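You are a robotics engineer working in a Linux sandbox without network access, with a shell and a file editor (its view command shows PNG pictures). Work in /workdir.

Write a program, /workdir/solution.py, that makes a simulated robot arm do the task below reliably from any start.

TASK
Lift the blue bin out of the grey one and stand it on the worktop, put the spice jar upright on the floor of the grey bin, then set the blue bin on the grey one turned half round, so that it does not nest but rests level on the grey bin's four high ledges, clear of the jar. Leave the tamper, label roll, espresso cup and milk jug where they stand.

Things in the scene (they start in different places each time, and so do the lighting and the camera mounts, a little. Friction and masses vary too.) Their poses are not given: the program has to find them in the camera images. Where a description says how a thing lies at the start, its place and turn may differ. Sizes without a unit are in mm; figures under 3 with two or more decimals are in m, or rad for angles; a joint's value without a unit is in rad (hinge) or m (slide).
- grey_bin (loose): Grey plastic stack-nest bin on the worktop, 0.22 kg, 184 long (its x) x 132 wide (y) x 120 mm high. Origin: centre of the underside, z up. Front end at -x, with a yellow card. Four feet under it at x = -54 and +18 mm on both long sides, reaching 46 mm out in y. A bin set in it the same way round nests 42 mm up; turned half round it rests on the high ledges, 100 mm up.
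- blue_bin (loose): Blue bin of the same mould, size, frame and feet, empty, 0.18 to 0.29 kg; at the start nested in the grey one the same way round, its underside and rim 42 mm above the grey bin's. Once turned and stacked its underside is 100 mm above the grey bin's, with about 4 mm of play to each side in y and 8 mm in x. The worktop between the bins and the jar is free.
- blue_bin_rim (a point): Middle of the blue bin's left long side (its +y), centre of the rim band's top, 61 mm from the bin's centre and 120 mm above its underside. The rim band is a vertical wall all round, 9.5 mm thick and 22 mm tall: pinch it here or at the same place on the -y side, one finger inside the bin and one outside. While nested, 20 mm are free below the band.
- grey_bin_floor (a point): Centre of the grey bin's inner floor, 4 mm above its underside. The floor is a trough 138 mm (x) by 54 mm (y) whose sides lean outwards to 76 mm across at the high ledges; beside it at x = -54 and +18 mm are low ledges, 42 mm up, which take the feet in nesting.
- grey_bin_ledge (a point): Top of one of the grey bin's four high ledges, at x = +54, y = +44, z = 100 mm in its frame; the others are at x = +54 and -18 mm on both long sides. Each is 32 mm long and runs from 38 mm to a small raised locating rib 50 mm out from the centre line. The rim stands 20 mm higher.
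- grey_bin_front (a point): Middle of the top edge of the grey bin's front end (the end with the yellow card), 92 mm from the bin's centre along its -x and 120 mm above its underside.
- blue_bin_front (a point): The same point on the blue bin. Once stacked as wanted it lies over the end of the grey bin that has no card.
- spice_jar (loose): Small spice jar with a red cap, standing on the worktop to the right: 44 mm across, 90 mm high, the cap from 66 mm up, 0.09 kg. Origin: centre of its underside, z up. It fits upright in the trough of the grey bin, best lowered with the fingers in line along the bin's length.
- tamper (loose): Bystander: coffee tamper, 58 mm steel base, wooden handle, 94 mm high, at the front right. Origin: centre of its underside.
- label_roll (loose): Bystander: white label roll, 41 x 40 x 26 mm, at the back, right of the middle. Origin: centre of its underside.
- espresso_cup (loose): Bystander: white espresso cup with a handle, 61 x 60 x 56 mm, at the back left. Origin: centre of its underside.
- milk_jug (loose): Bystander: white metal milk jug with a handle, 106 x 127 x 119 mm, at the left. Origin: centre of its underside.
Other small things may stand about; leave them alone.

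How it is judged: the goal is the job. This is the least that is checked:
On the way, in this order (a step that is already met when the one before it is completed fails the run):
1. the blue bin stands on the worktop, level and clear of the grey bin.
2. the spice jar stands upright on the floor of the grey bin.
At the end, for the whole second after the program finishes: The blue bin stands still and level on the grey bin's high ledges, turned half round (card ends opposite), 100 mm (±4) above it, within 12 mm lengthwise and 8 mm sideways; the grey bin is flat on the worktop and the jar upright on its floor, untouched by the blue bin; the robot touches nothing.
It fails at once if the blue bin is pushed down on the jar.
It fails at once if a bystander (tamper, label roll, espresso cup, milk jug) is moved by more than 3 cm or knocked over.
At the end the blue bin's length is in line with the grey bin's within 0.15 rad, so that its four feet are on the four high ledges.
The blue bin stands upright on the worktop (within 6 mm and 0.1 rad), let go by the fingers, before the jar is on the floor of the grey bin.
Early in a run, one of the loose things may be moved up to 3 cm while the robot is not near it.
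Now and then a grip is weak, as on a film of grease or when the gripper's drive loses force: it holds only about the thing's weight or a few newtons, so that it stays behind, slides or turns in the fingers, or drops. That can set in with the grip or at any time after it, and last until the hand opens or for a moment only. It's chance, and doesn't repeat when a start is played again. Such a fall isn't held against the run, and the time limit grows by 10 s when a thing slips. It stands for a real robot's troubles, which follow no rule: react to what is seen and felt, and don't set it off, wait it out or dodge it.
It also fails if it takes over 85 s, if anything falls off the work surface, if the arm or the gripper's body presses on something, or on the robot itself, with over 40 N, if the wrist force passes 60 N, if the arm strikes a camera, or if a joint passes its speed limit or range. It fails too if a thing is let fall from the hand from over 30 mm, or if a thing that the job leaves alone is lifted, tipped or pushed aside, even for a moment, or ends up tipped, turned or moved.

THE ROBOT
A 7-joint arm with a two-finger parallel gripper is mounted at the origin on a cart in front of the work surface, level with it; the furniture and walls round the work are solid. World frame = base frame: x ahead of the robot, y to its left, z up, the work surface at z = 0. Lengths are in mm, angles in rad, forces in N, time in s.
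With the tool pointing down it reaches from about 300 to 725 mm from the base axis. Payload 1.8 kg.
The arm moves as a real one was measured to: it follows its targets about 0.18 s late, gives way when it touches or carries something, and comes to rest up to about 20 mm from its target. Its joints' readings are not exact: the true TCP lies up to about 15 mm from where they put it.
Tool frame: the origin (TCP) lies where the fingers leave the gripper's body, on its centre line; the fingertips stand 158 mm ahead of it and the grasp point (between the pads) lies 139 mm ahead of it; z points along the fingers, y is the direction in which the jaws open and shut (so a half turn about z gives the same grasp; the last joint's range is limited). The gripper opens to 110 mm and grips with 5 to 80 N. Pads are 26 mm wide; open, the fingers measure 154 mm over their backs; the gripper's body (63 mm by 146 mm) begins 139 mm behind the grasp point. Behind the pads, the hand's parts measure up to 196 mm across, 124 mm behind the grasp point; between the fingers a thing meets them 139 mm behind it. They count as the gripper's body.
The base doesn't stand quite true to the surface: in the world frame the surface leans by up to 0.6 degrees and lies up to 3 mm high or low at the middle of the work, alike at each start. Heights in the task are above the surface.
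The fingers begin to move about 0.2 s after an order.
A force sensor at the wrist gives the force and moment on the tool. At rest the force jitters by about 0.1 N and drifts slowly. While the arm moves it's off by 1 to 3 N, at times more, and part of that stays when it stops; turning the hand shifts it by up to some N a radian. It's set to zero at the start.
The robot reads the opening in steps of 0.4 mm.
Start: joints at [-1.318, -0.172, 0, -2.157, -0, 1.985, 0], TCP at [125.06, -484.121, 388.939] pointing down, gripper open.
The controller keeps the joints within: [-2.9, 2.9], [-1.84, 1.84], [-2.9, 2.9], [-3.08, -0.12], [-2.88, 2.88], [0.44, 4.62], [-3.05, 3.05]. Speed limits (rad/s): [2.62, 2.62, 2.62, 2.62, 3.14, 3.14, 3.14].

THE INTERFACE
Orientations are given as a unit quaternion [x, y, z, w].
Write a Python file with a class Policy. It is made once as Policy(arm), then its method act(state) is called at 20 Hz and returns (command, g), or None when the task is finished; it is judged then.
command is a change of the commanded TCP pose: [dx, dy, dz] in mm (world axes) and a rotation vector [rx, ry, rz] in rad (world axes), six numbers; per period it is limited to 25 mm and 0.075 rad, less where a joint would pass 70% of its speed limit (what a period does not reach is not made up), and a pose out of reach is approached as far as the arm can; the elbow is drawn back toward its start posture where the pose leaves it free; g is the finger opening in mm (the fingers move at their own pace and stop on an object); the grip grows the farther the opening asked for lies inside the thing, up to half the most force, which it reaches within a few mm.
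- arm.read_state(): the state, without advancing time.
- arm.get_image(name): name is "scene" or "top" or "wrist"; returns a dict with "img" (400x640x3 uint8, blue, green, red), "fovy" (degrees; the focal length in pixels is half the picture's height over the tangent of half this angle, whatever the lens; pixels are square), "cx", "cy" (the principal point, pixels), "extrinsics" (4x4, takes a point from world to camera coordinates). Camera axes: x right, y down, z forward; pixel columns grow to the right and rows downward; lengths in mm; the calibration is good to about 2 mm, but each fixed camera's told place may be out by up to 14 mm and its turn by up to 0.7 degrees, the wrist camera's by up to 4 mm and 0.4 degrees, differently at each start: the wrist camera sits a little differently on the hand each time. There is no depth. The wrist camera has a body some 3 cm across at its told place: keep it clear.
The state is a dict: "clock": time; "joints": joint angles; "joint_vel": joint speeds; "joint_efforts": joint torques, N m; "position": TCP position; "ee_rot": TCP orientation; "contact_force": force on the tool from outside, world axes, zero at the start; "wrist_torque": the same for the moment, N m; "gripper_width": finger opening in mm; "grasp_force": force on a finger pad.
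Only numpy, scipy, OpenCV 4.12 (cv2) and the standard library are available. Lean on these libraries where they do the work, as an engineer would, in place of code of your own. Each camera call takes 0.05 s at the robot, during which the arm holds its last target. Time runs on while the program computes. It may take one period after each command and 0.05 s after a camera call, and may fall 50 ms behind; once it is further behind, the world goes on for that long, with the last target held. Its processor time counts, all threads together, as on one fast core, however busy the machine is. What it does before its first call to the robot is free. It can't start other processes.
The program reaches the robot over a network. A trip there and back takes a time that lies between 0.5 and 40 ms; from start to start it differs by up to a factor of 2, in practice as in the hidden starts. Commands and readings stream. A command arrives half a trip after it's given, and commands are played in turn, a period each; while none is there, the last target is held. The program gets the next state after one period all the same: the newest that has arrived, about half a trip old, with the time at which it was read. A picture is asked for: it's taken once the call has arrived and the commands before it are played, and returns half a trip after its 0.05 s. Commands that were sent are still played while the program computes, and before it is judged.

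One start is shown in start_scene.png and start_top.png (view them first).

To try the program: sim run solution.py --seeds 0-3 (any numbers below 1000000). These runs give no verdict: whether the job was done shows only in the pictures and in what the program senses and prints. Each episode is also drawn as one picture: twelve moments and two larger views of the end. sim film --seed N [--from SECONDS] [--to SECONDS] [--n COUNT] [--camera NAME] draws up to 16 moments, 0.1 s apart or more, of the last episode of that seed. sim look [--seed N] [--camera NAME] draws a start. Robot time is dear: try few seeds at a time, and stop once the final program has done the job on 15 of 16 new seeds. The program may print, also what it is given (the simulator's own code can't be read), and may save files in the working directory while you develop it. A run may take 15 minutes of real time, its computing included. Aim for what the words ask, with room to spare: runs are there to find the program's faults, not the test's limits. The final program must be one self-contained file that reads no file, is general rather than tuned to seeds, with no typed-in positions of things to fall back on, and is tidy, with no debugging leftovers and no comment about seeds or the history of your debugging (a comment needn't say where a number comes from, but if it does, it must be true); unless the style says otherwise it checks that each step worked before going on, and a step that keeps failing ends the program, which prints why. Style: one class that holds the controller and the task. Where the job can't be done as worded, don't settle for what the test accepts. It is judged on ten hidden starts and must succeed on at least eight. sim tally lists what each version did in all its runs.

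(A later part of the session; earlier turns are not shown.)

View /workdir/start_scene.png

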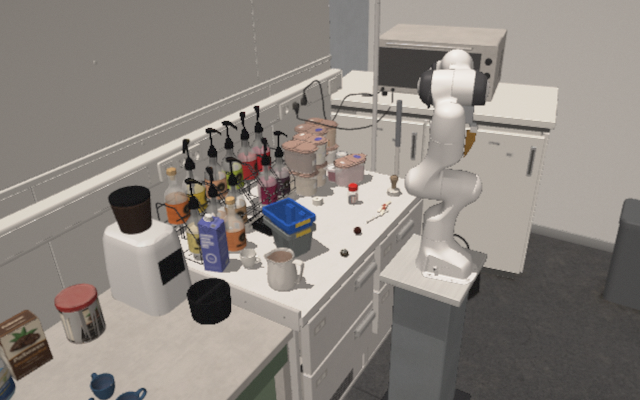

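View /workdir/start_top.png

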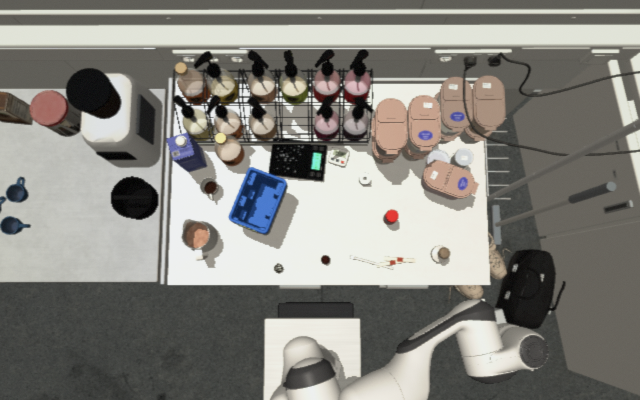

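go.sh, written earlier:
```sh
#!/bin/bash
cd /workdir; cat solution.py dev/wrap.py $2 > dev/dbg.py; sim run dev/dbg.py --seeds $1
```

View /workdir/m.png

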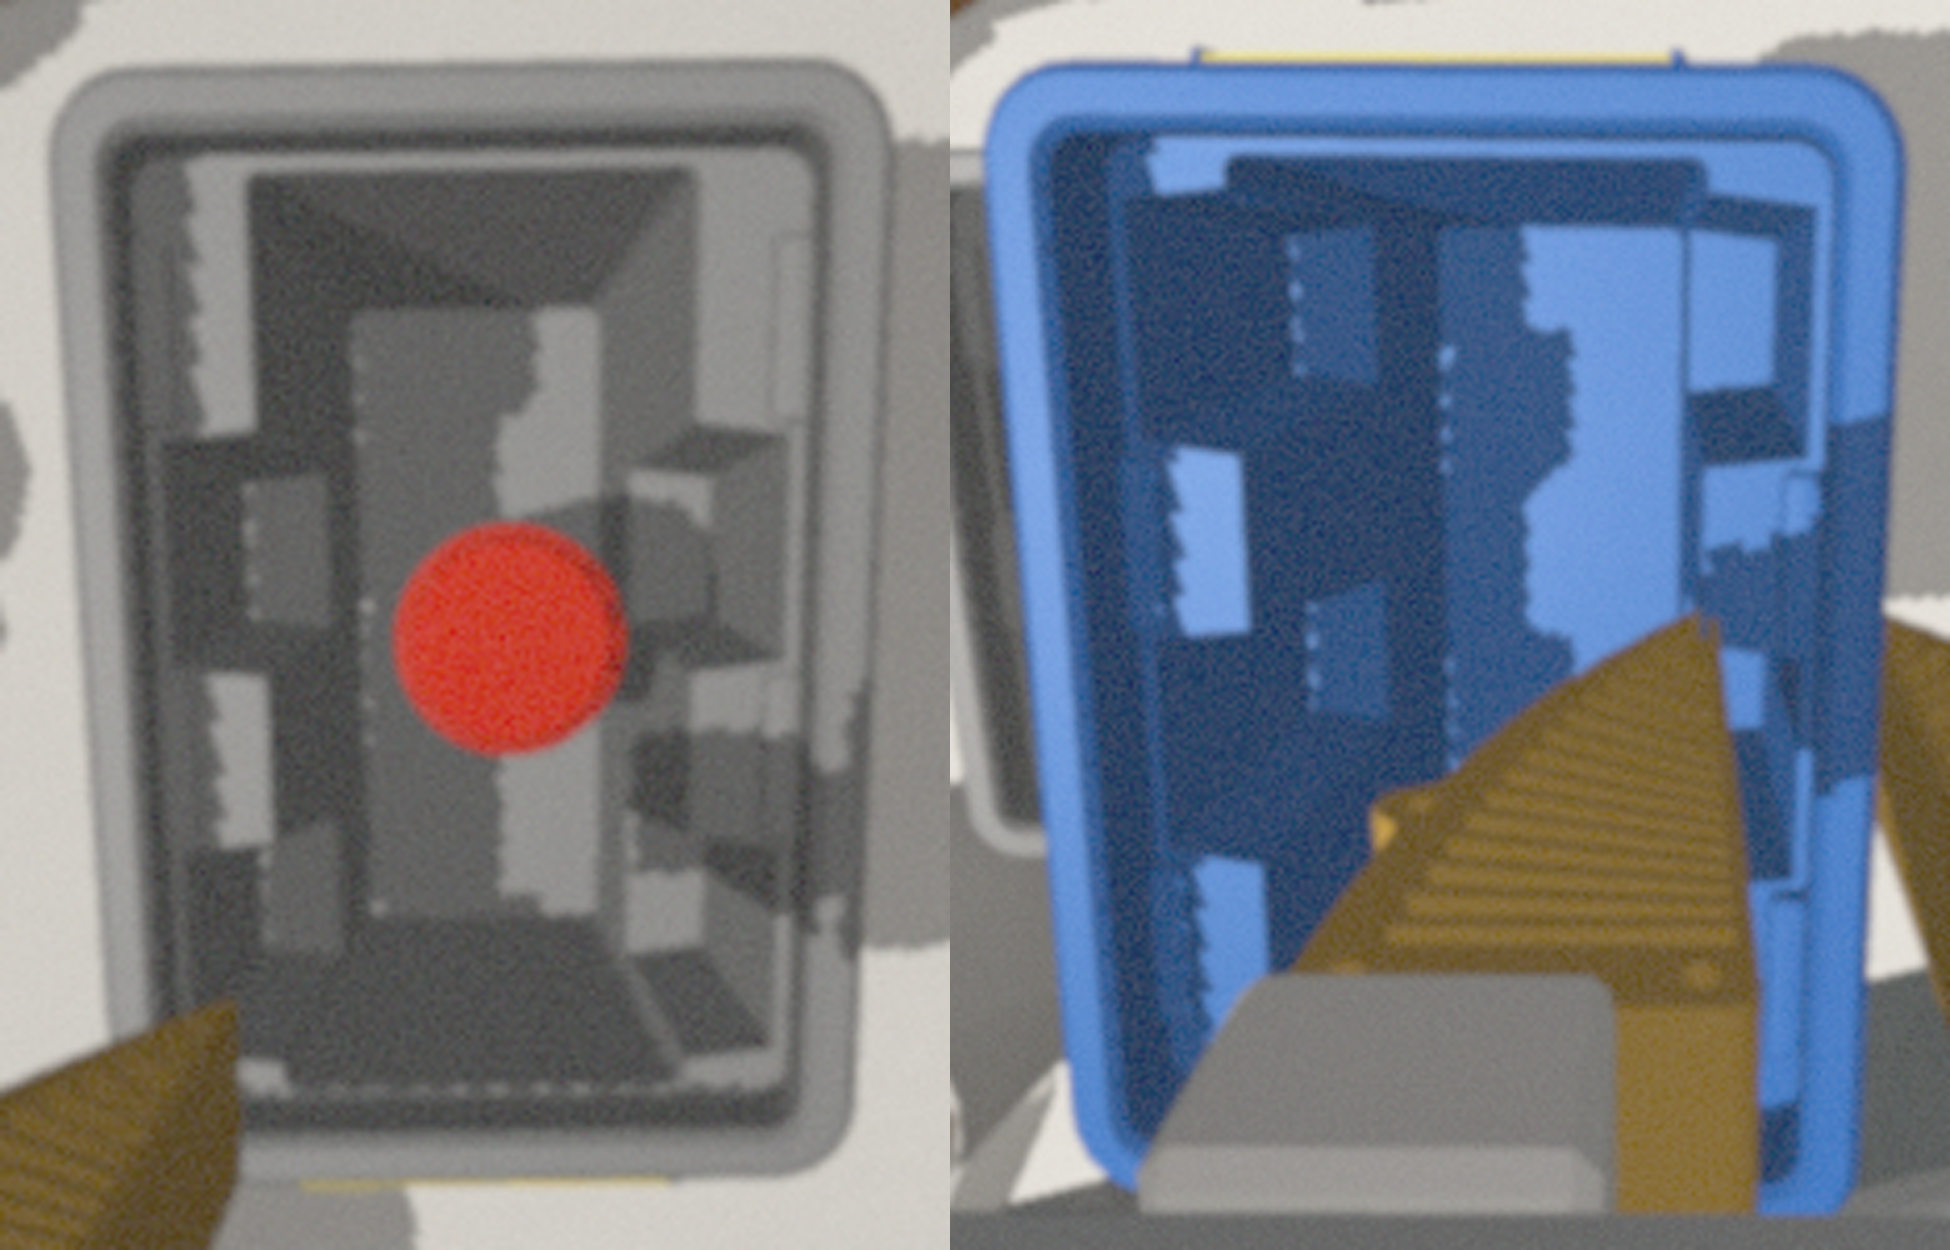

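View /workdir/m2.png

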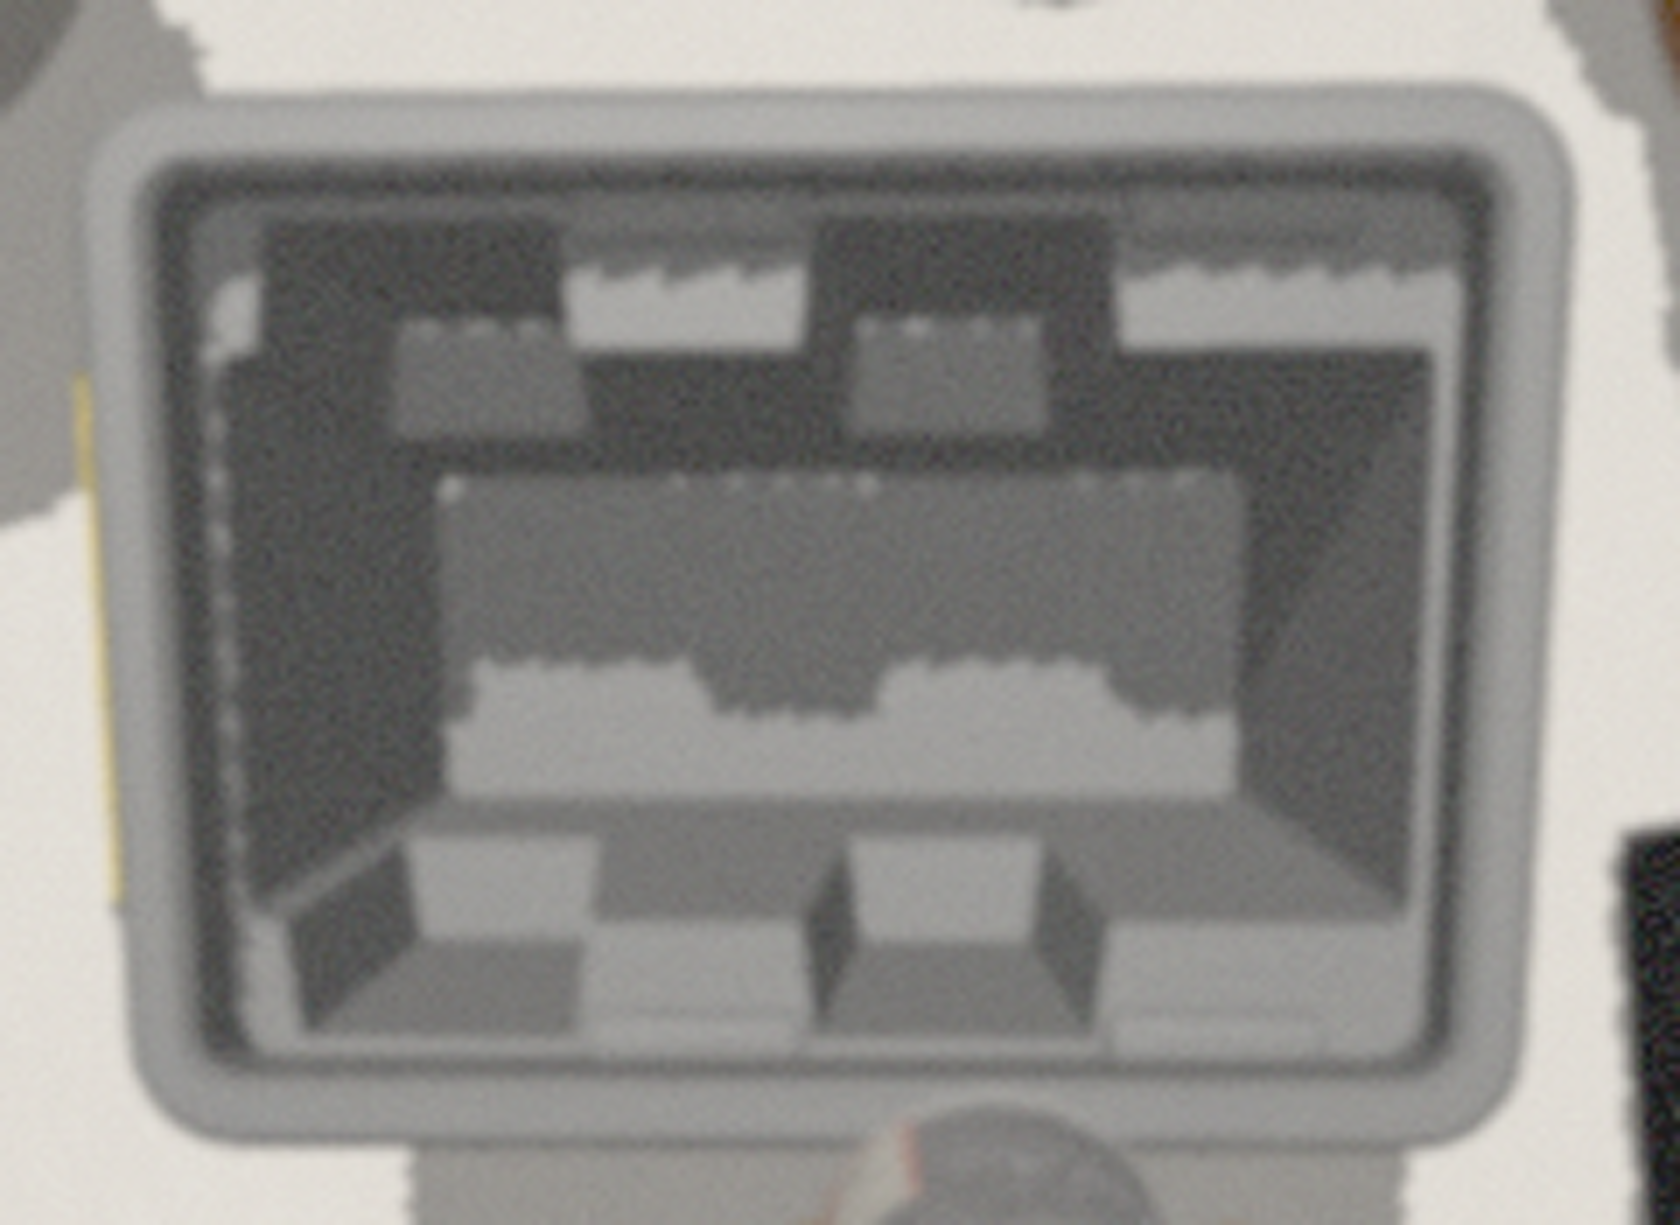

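```bash
cd /workdir; cat > dev/ctl.py <<'E'

_B2=Policy
class Policy(_B2):
    P=0;I=.1;D=0;k=0;per=4
    def step(self,target,trim=(1,1,1)):
        self.trail.append(target); self.k+=1
        now, old = self.hand(), self.trail[0]
        self.error = np.r_[apply(old, self.point) - apply(now, self.point), rotvec(old[:3, :3] @ now[:3, :3].T)]
        sweep = np.linalg.norm(apply(target, self.point) - apply(old, self.point))
        if sweep<40: self.bias += self.I*self.error
        b=self.bias+self.P*np.clip(self.error,-np.repeat([5,.02],3),np.repeat([5,.02],3))
        ph=2*np.pi*self.k/self.per
        b=b+self.D*np.array([np.cos(ph),.5*np.sin(ph),.5*np.sin(ph),.003*np.sin(ph),.003*np.cos(ph),.003*np.cos(ph)])
        rot = turn(b[3:]) @ target[:3, :3]
        sent = rigid(rot, apply(target, self.point) + b[:3] - rot @ self.point)
        shift, spin = sent[:3, 3] - self.sent[:3, 3], rotvec(rot @ self.sent[:3, :3].T)
        self.sent=sent; self.target=target; self.errs.append(self.error)
        yield np.r_[shift,spin]
    def run(self):
        self.target = self.sent = self.hand(); self.errs=[]
        self.trail = deque([self.target], maxlen=LAG + 1)
        yield from self.move(self.pose([480,0,300],0))
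        for P,I,D,per in ((0,.22,0,4),(1,.15,0,4),(1,.3,0,4),(1.8,.3,0,4),(0,.15,4,4)):
            self.P,self.I,self.D,self.per=P,I,D,per; print(P,I,D,per)
            for pos,sp in (([480,0,250],120),([483,3,250],60),([480,0,300],200)):
                self.errs=[]
                yield from self.move(self.pose(pos,0),speed=sp); n=len(self.errs)
                yield from self.wait(1.2)
                e=np.array(self.errs)
                for a in range(3): print('  ',np.round(e[n-6::2,a],1))
                print('   rot',np.round(1000*e[-8,3:]),np.round(1000*e[-1,3:]), np.round(self.state['contact_force'],1))
E
dev/go.sh 3 dev/ctl.py
```

```text
seed 3: ran (32.61 s)
  peaks (forces smoothed over 0.04 s; joint_speed as a share of its limit): {'wrist_N': 2.92, 'joint_speed': 0.22}
  printed:
    0 0.22 0 4
       [ 1.   2.6  2.4  1.7  0.9  0.1 -0.5 -0.9 -1.4 -2.  -2.4 -2.5 -2.1 -0.2  2.1]
       [ 3.3  0.6 -1.9 -3.5 -4.  -3.  -1.1  1.1  2.9  3.6  3.   1.5 -0.1 -1.2 -1.5]
       [-7.4 -9.5 -7.5 -2.3  3.8  7.9  8.7  6.6  3.2 -0.2 -2.6 -3.5 -3.6 -3.2 -2.2]
       rot [ 4. 24.  2.] [ 3.  7. -2.] [-1.6 -0.1 -0.1]
       [ 2.4  0.4 -1.3 -2.3 -2.7 -2.8 -2.6 -2.3 -2.  -1.9 -1.9 -1.9 -1.7 -1.2 -0.4]
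       [ 0.9  1.2  0.9  0.3 -0.7 -1.4 -1.5 -1.  -0.2  0.5  0.9  0.9  0.4 -0.1 -0.6]
       [ 3.1  3.   2.   0.7 -0.5 -1.  -1.  -1.1 -1.1 -1.2 -1.3 -1.4 -1.3 -0.7  0.2]
       rot [-1. -2.  1.] [-0. -6. -0.] [-1.4  0.2 -0.5]
       [ 1.3  2.6  2.8  2.2  1.4  1.5  2.   2.   1.9  1.5  0.9  0.1 -1.2 -2.7 -3.7]
       [ 0.8  0.8  0.4  0.1 -0.2 -0.3 -0.2 -0.2 -0.1  0.   0.1  0.2  0.1 -0.1 -0.2]
       [ 3.1  5.8  5.1  0.3 -5.  -7.7 -7.1 -4.2 -0.1  3.6  5.7  5.8  4.2  2.1  0.2]
       rot [ -1. -17.  -1.] [-1. -3. -3.] [-1.5 -0.1 -0.5]
    1 0.15 0 4
       [ 2.6  0.7  2.   4.   3.5  1.1 -0.1 -0.1 -0.1 -0.1 -0.1 -0.1 -0.1 -0.1 -0.1]
       [ 0.1  0.1  0.1  0.1  0.2  0.2 -0.1 -0.3 -0.2  0.1  0.2  0.2 -0.  -0.3 -0.3]
       [-2.7 -3.4 -2.3  0.1  1.7  1.3  0.9  0.9  0.9  0.9  0.9  0.9  0.9  0.9  0.9]
       rot [-0.  1.  0.] [ 0.  1. -0.] [-1.5  0.  -0.1]
       [-0.   0.2  0.7  1.1  1.2  1.1  1.1  1.   0.8  0.3 -0.2 -0.5 -0.6 -0.6 -0.6]
       [ 0.1 -0.2 -0.3 -0.1  0.1  0.   0.   0.   0.1  0.1  0.  -0.1 -0.1 -0.   0. ]
       [ 0.9  0.7  0.2 -0.5 -1.  -1.3 -1.2 -0.8 -0.3 -0.   0.  -0.1 -0.2 -0.2 -0.2]
       rot [-0.  3. -0.] [-0.  3. -0.] [-1.5  0.1 -0.7]
       [-1.1 -1.7 -3.9 -5.  -3.3 -0.8  0.2  1.1  1.6  1.6  1.6  1.6  1.6  1.5  1. ]
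       [-0.1 -0.2 -0.3 -0.1  0.1  0.1 -0.3 -0.4 -0.2  0.2  0.3  0.1 -0.3 -0.5 -0.3]
       [ 1.7  4.1  4.  -0.1 -4.7 -6.1 -4.4 -1.6  0.6  1.   1.   1.   1.   0.7  0.3]
       rot [  0. -10.   4.] [ 1. -6.  4.] [-1.5  0.  -0.4]
    1 0.3 0 4
       [-0.6  1.8  3.6  3.6  2.   0.9  0.9  1.   1.   0.6 -0.5 -1.8 -2.4 -2.4 -2.4]
       [ 0.2  0.8  0.7  0.1 -0.5 -0.6 -0.2  0.3  0.5  0.4  0.3  0.1 -0.1 -0.1 -0.1]
       [-0.9 -0.   0.8  0.9  0.2 -0.1 -0.   0.4  1.1  1.4  1.   0.1 -0.5 -0.5 -0.4]
       rot [-0.  5. -0.] [-0.  6. -1.] [-1.  -0.  -0.2]
       [-0.8 -0.1  0.8  1.8  2.3  1.5  0.  -1.2 -1.5 -1.5 -1.5 -1.4 -1.2 -1.  -1. ]
       [-0.1  0.2  0.8  1.   0.6 -0.  -0.2 -0.2 -0.2 -0.2 -0.2 -0.2 -0.2 -0.2 -0.2]
       [0.3 0.4 0.4 0.4 0.4 0.3 0.  0.  0.4 0.4 0.4 0.5 0.5 0.5 0.6]
       rot [-0. -0. -0.] [-0. -2. -0.] [-1.3  0.2 -0.3]
       [ 2.6  2.3 -0.1 -2.  -1.5  0.7  1.8  3.1  4.   2.4 -0.9 -2.1 -2.3 -2.3 -0.9]
       [-0.6 -0.9 -0.7 -0.1  0.4  0.5  0.5  0.5  0.5  0.5  0.4  0.1 -0.2 -0.3 -0.3]
       [ 1.6  3.2  1.5 -3.8 -7.9 -6.9 -3.5  1.3  4.8  4.6  2.4 -0.6 -3.2 -4.  -2.2]
       rot [0. 3. 4.] [0. 3. 0.] [-0.8  0.3 -0.3]
    1.8 0.3 0 4
       [-3.8 -2.6  3.4  6.3 -1.  -6.9 -6.2  0.8  4.9  5.1 -1.1 -5.5 -5.8 -1.   3.8]
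       [-0.2 -0.2 -0.1 -0.   0.   0.   0.   0.   0.   0.1  0.3  0.4  0.4  0.4  0.4]
       [-6.7 -0.1  9.  12.   6.5 -1.5 -8.6 -8.8 -3.9  2.2  6.4  5.7  1.2 -4.4 -7.2]
       rot [ 0.  3. -0.] [ 1.  0. -0.] [-1.3 -0.4  0.2]
       [-3.1 -3.4 -3.3 -0.1  4.2  5.2  5.1  0.7 -4.5 -7.  -5.4  0.8  4.9  6.2  0.3]
       [ 0.4  0.8  1.6  1.7  0.7 -0.6 -0.7 -0.7 -0.3  0.1  0.2  0.2  0.3  0.3  0.2]
       [  7.8   6.8   1.3  -5.   -7.6  -3.8   3.3   9.    7.6   0.8  -7.3 -11.4  -7.8  -0.6   6.9]
       rot [ 0. 10. -2.] [ 0. -5. -2.] [ 0.3  0.1 -1.5]
       [ 4.2 -1.4 -3.   0.6 -1.1 -3.5 -1.6  3.1  6.8  3.3 -4.5 -7.  -3.8  4.7  7.4]
       [-0.4 -1.1 -1.2 -0.2  0.8  0.8  0.7  0.  -0.6 -0.8 -0.8 -0.8 -0.8 -0.8 -0.8]
       [ -6.4   3.1  11.3   8.8  -1.7 -11.1 -13.6  -6.9   2.8  10.6  11.1   6.1  -1.7  -9.  -10. ]
       rot [-1. 10.  2.] [-1. -5.  1.] [-2.1 -0.2  0.1]
    0 0.15 4 4
       [-4.  -4.1 -1.9  0.1  2.2  2.4  2.4  2.1  1.9  1.8  1.8  1.7  1.6  1.5  1.3]
       [0.1 0.2 0.3 0.3 0.3 0.4 0.4 0.4 0.4 0.5 0.5 0.5 0.5 0.5 0.5]
       [-2.9 -5.2 -4.  -2.1  0.8  1.5  1.7  1.4  1.1  0.8  0.7  0.5  0.5  0.3  0.2]
       rot [ 1.  5. -3.] [ 1.  6. -3.] [-1.3 -0.2 -0.4]
       [ 0.1 -0.8 -0.  -0.6 -0.3 -1.6 -1.7 -2.8 -2.8 -3.2 -3.2 -2.8 -2.8 -2.1 -2. ]
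       [ 0.6  1.   1.9  2.8  3.1  2.6  2.3  1.3  0.9  0.1 -0.1 -0.5 -0.6 -0.7 -0.8]
       [-0.4 -0.6 -0.5 -0.6 -0.3 -0.1  0.2  0.3  0.4  0.5  0.6  0.7  0.7  0.7  0.6]
       rot [-0.  2.  1.] [-0. -2.  2.] [-1.6  0.2 -0.3]
       [ 0.1  1.5  0.3  0.2 -0.5  0.2  0.6  0.9  1.2  1.4  1.6  1.6  1.7  1.5  1.4]
       [-1.4 -2.3 -2.8 -3.1 -2.6 -2.2 -1.5 -1.2 -0.7 -0.6 -0.3 -0.1  0.   0.1  0.2]
       [ 2.4  4.9  4.   0.4 -4.  -5.4 -5.3 -4.7 -3.4 -2.2 -0.7  0.3  1.3  1.5  1.7]
       rot [-2. -5.  4.] [-1. -7. -0.] [-0.9  0.3 -0.2]
    log 1 t 31.3
seed 3 drawn, picture: /workdir/pics/film_3_3.png
1 run
```

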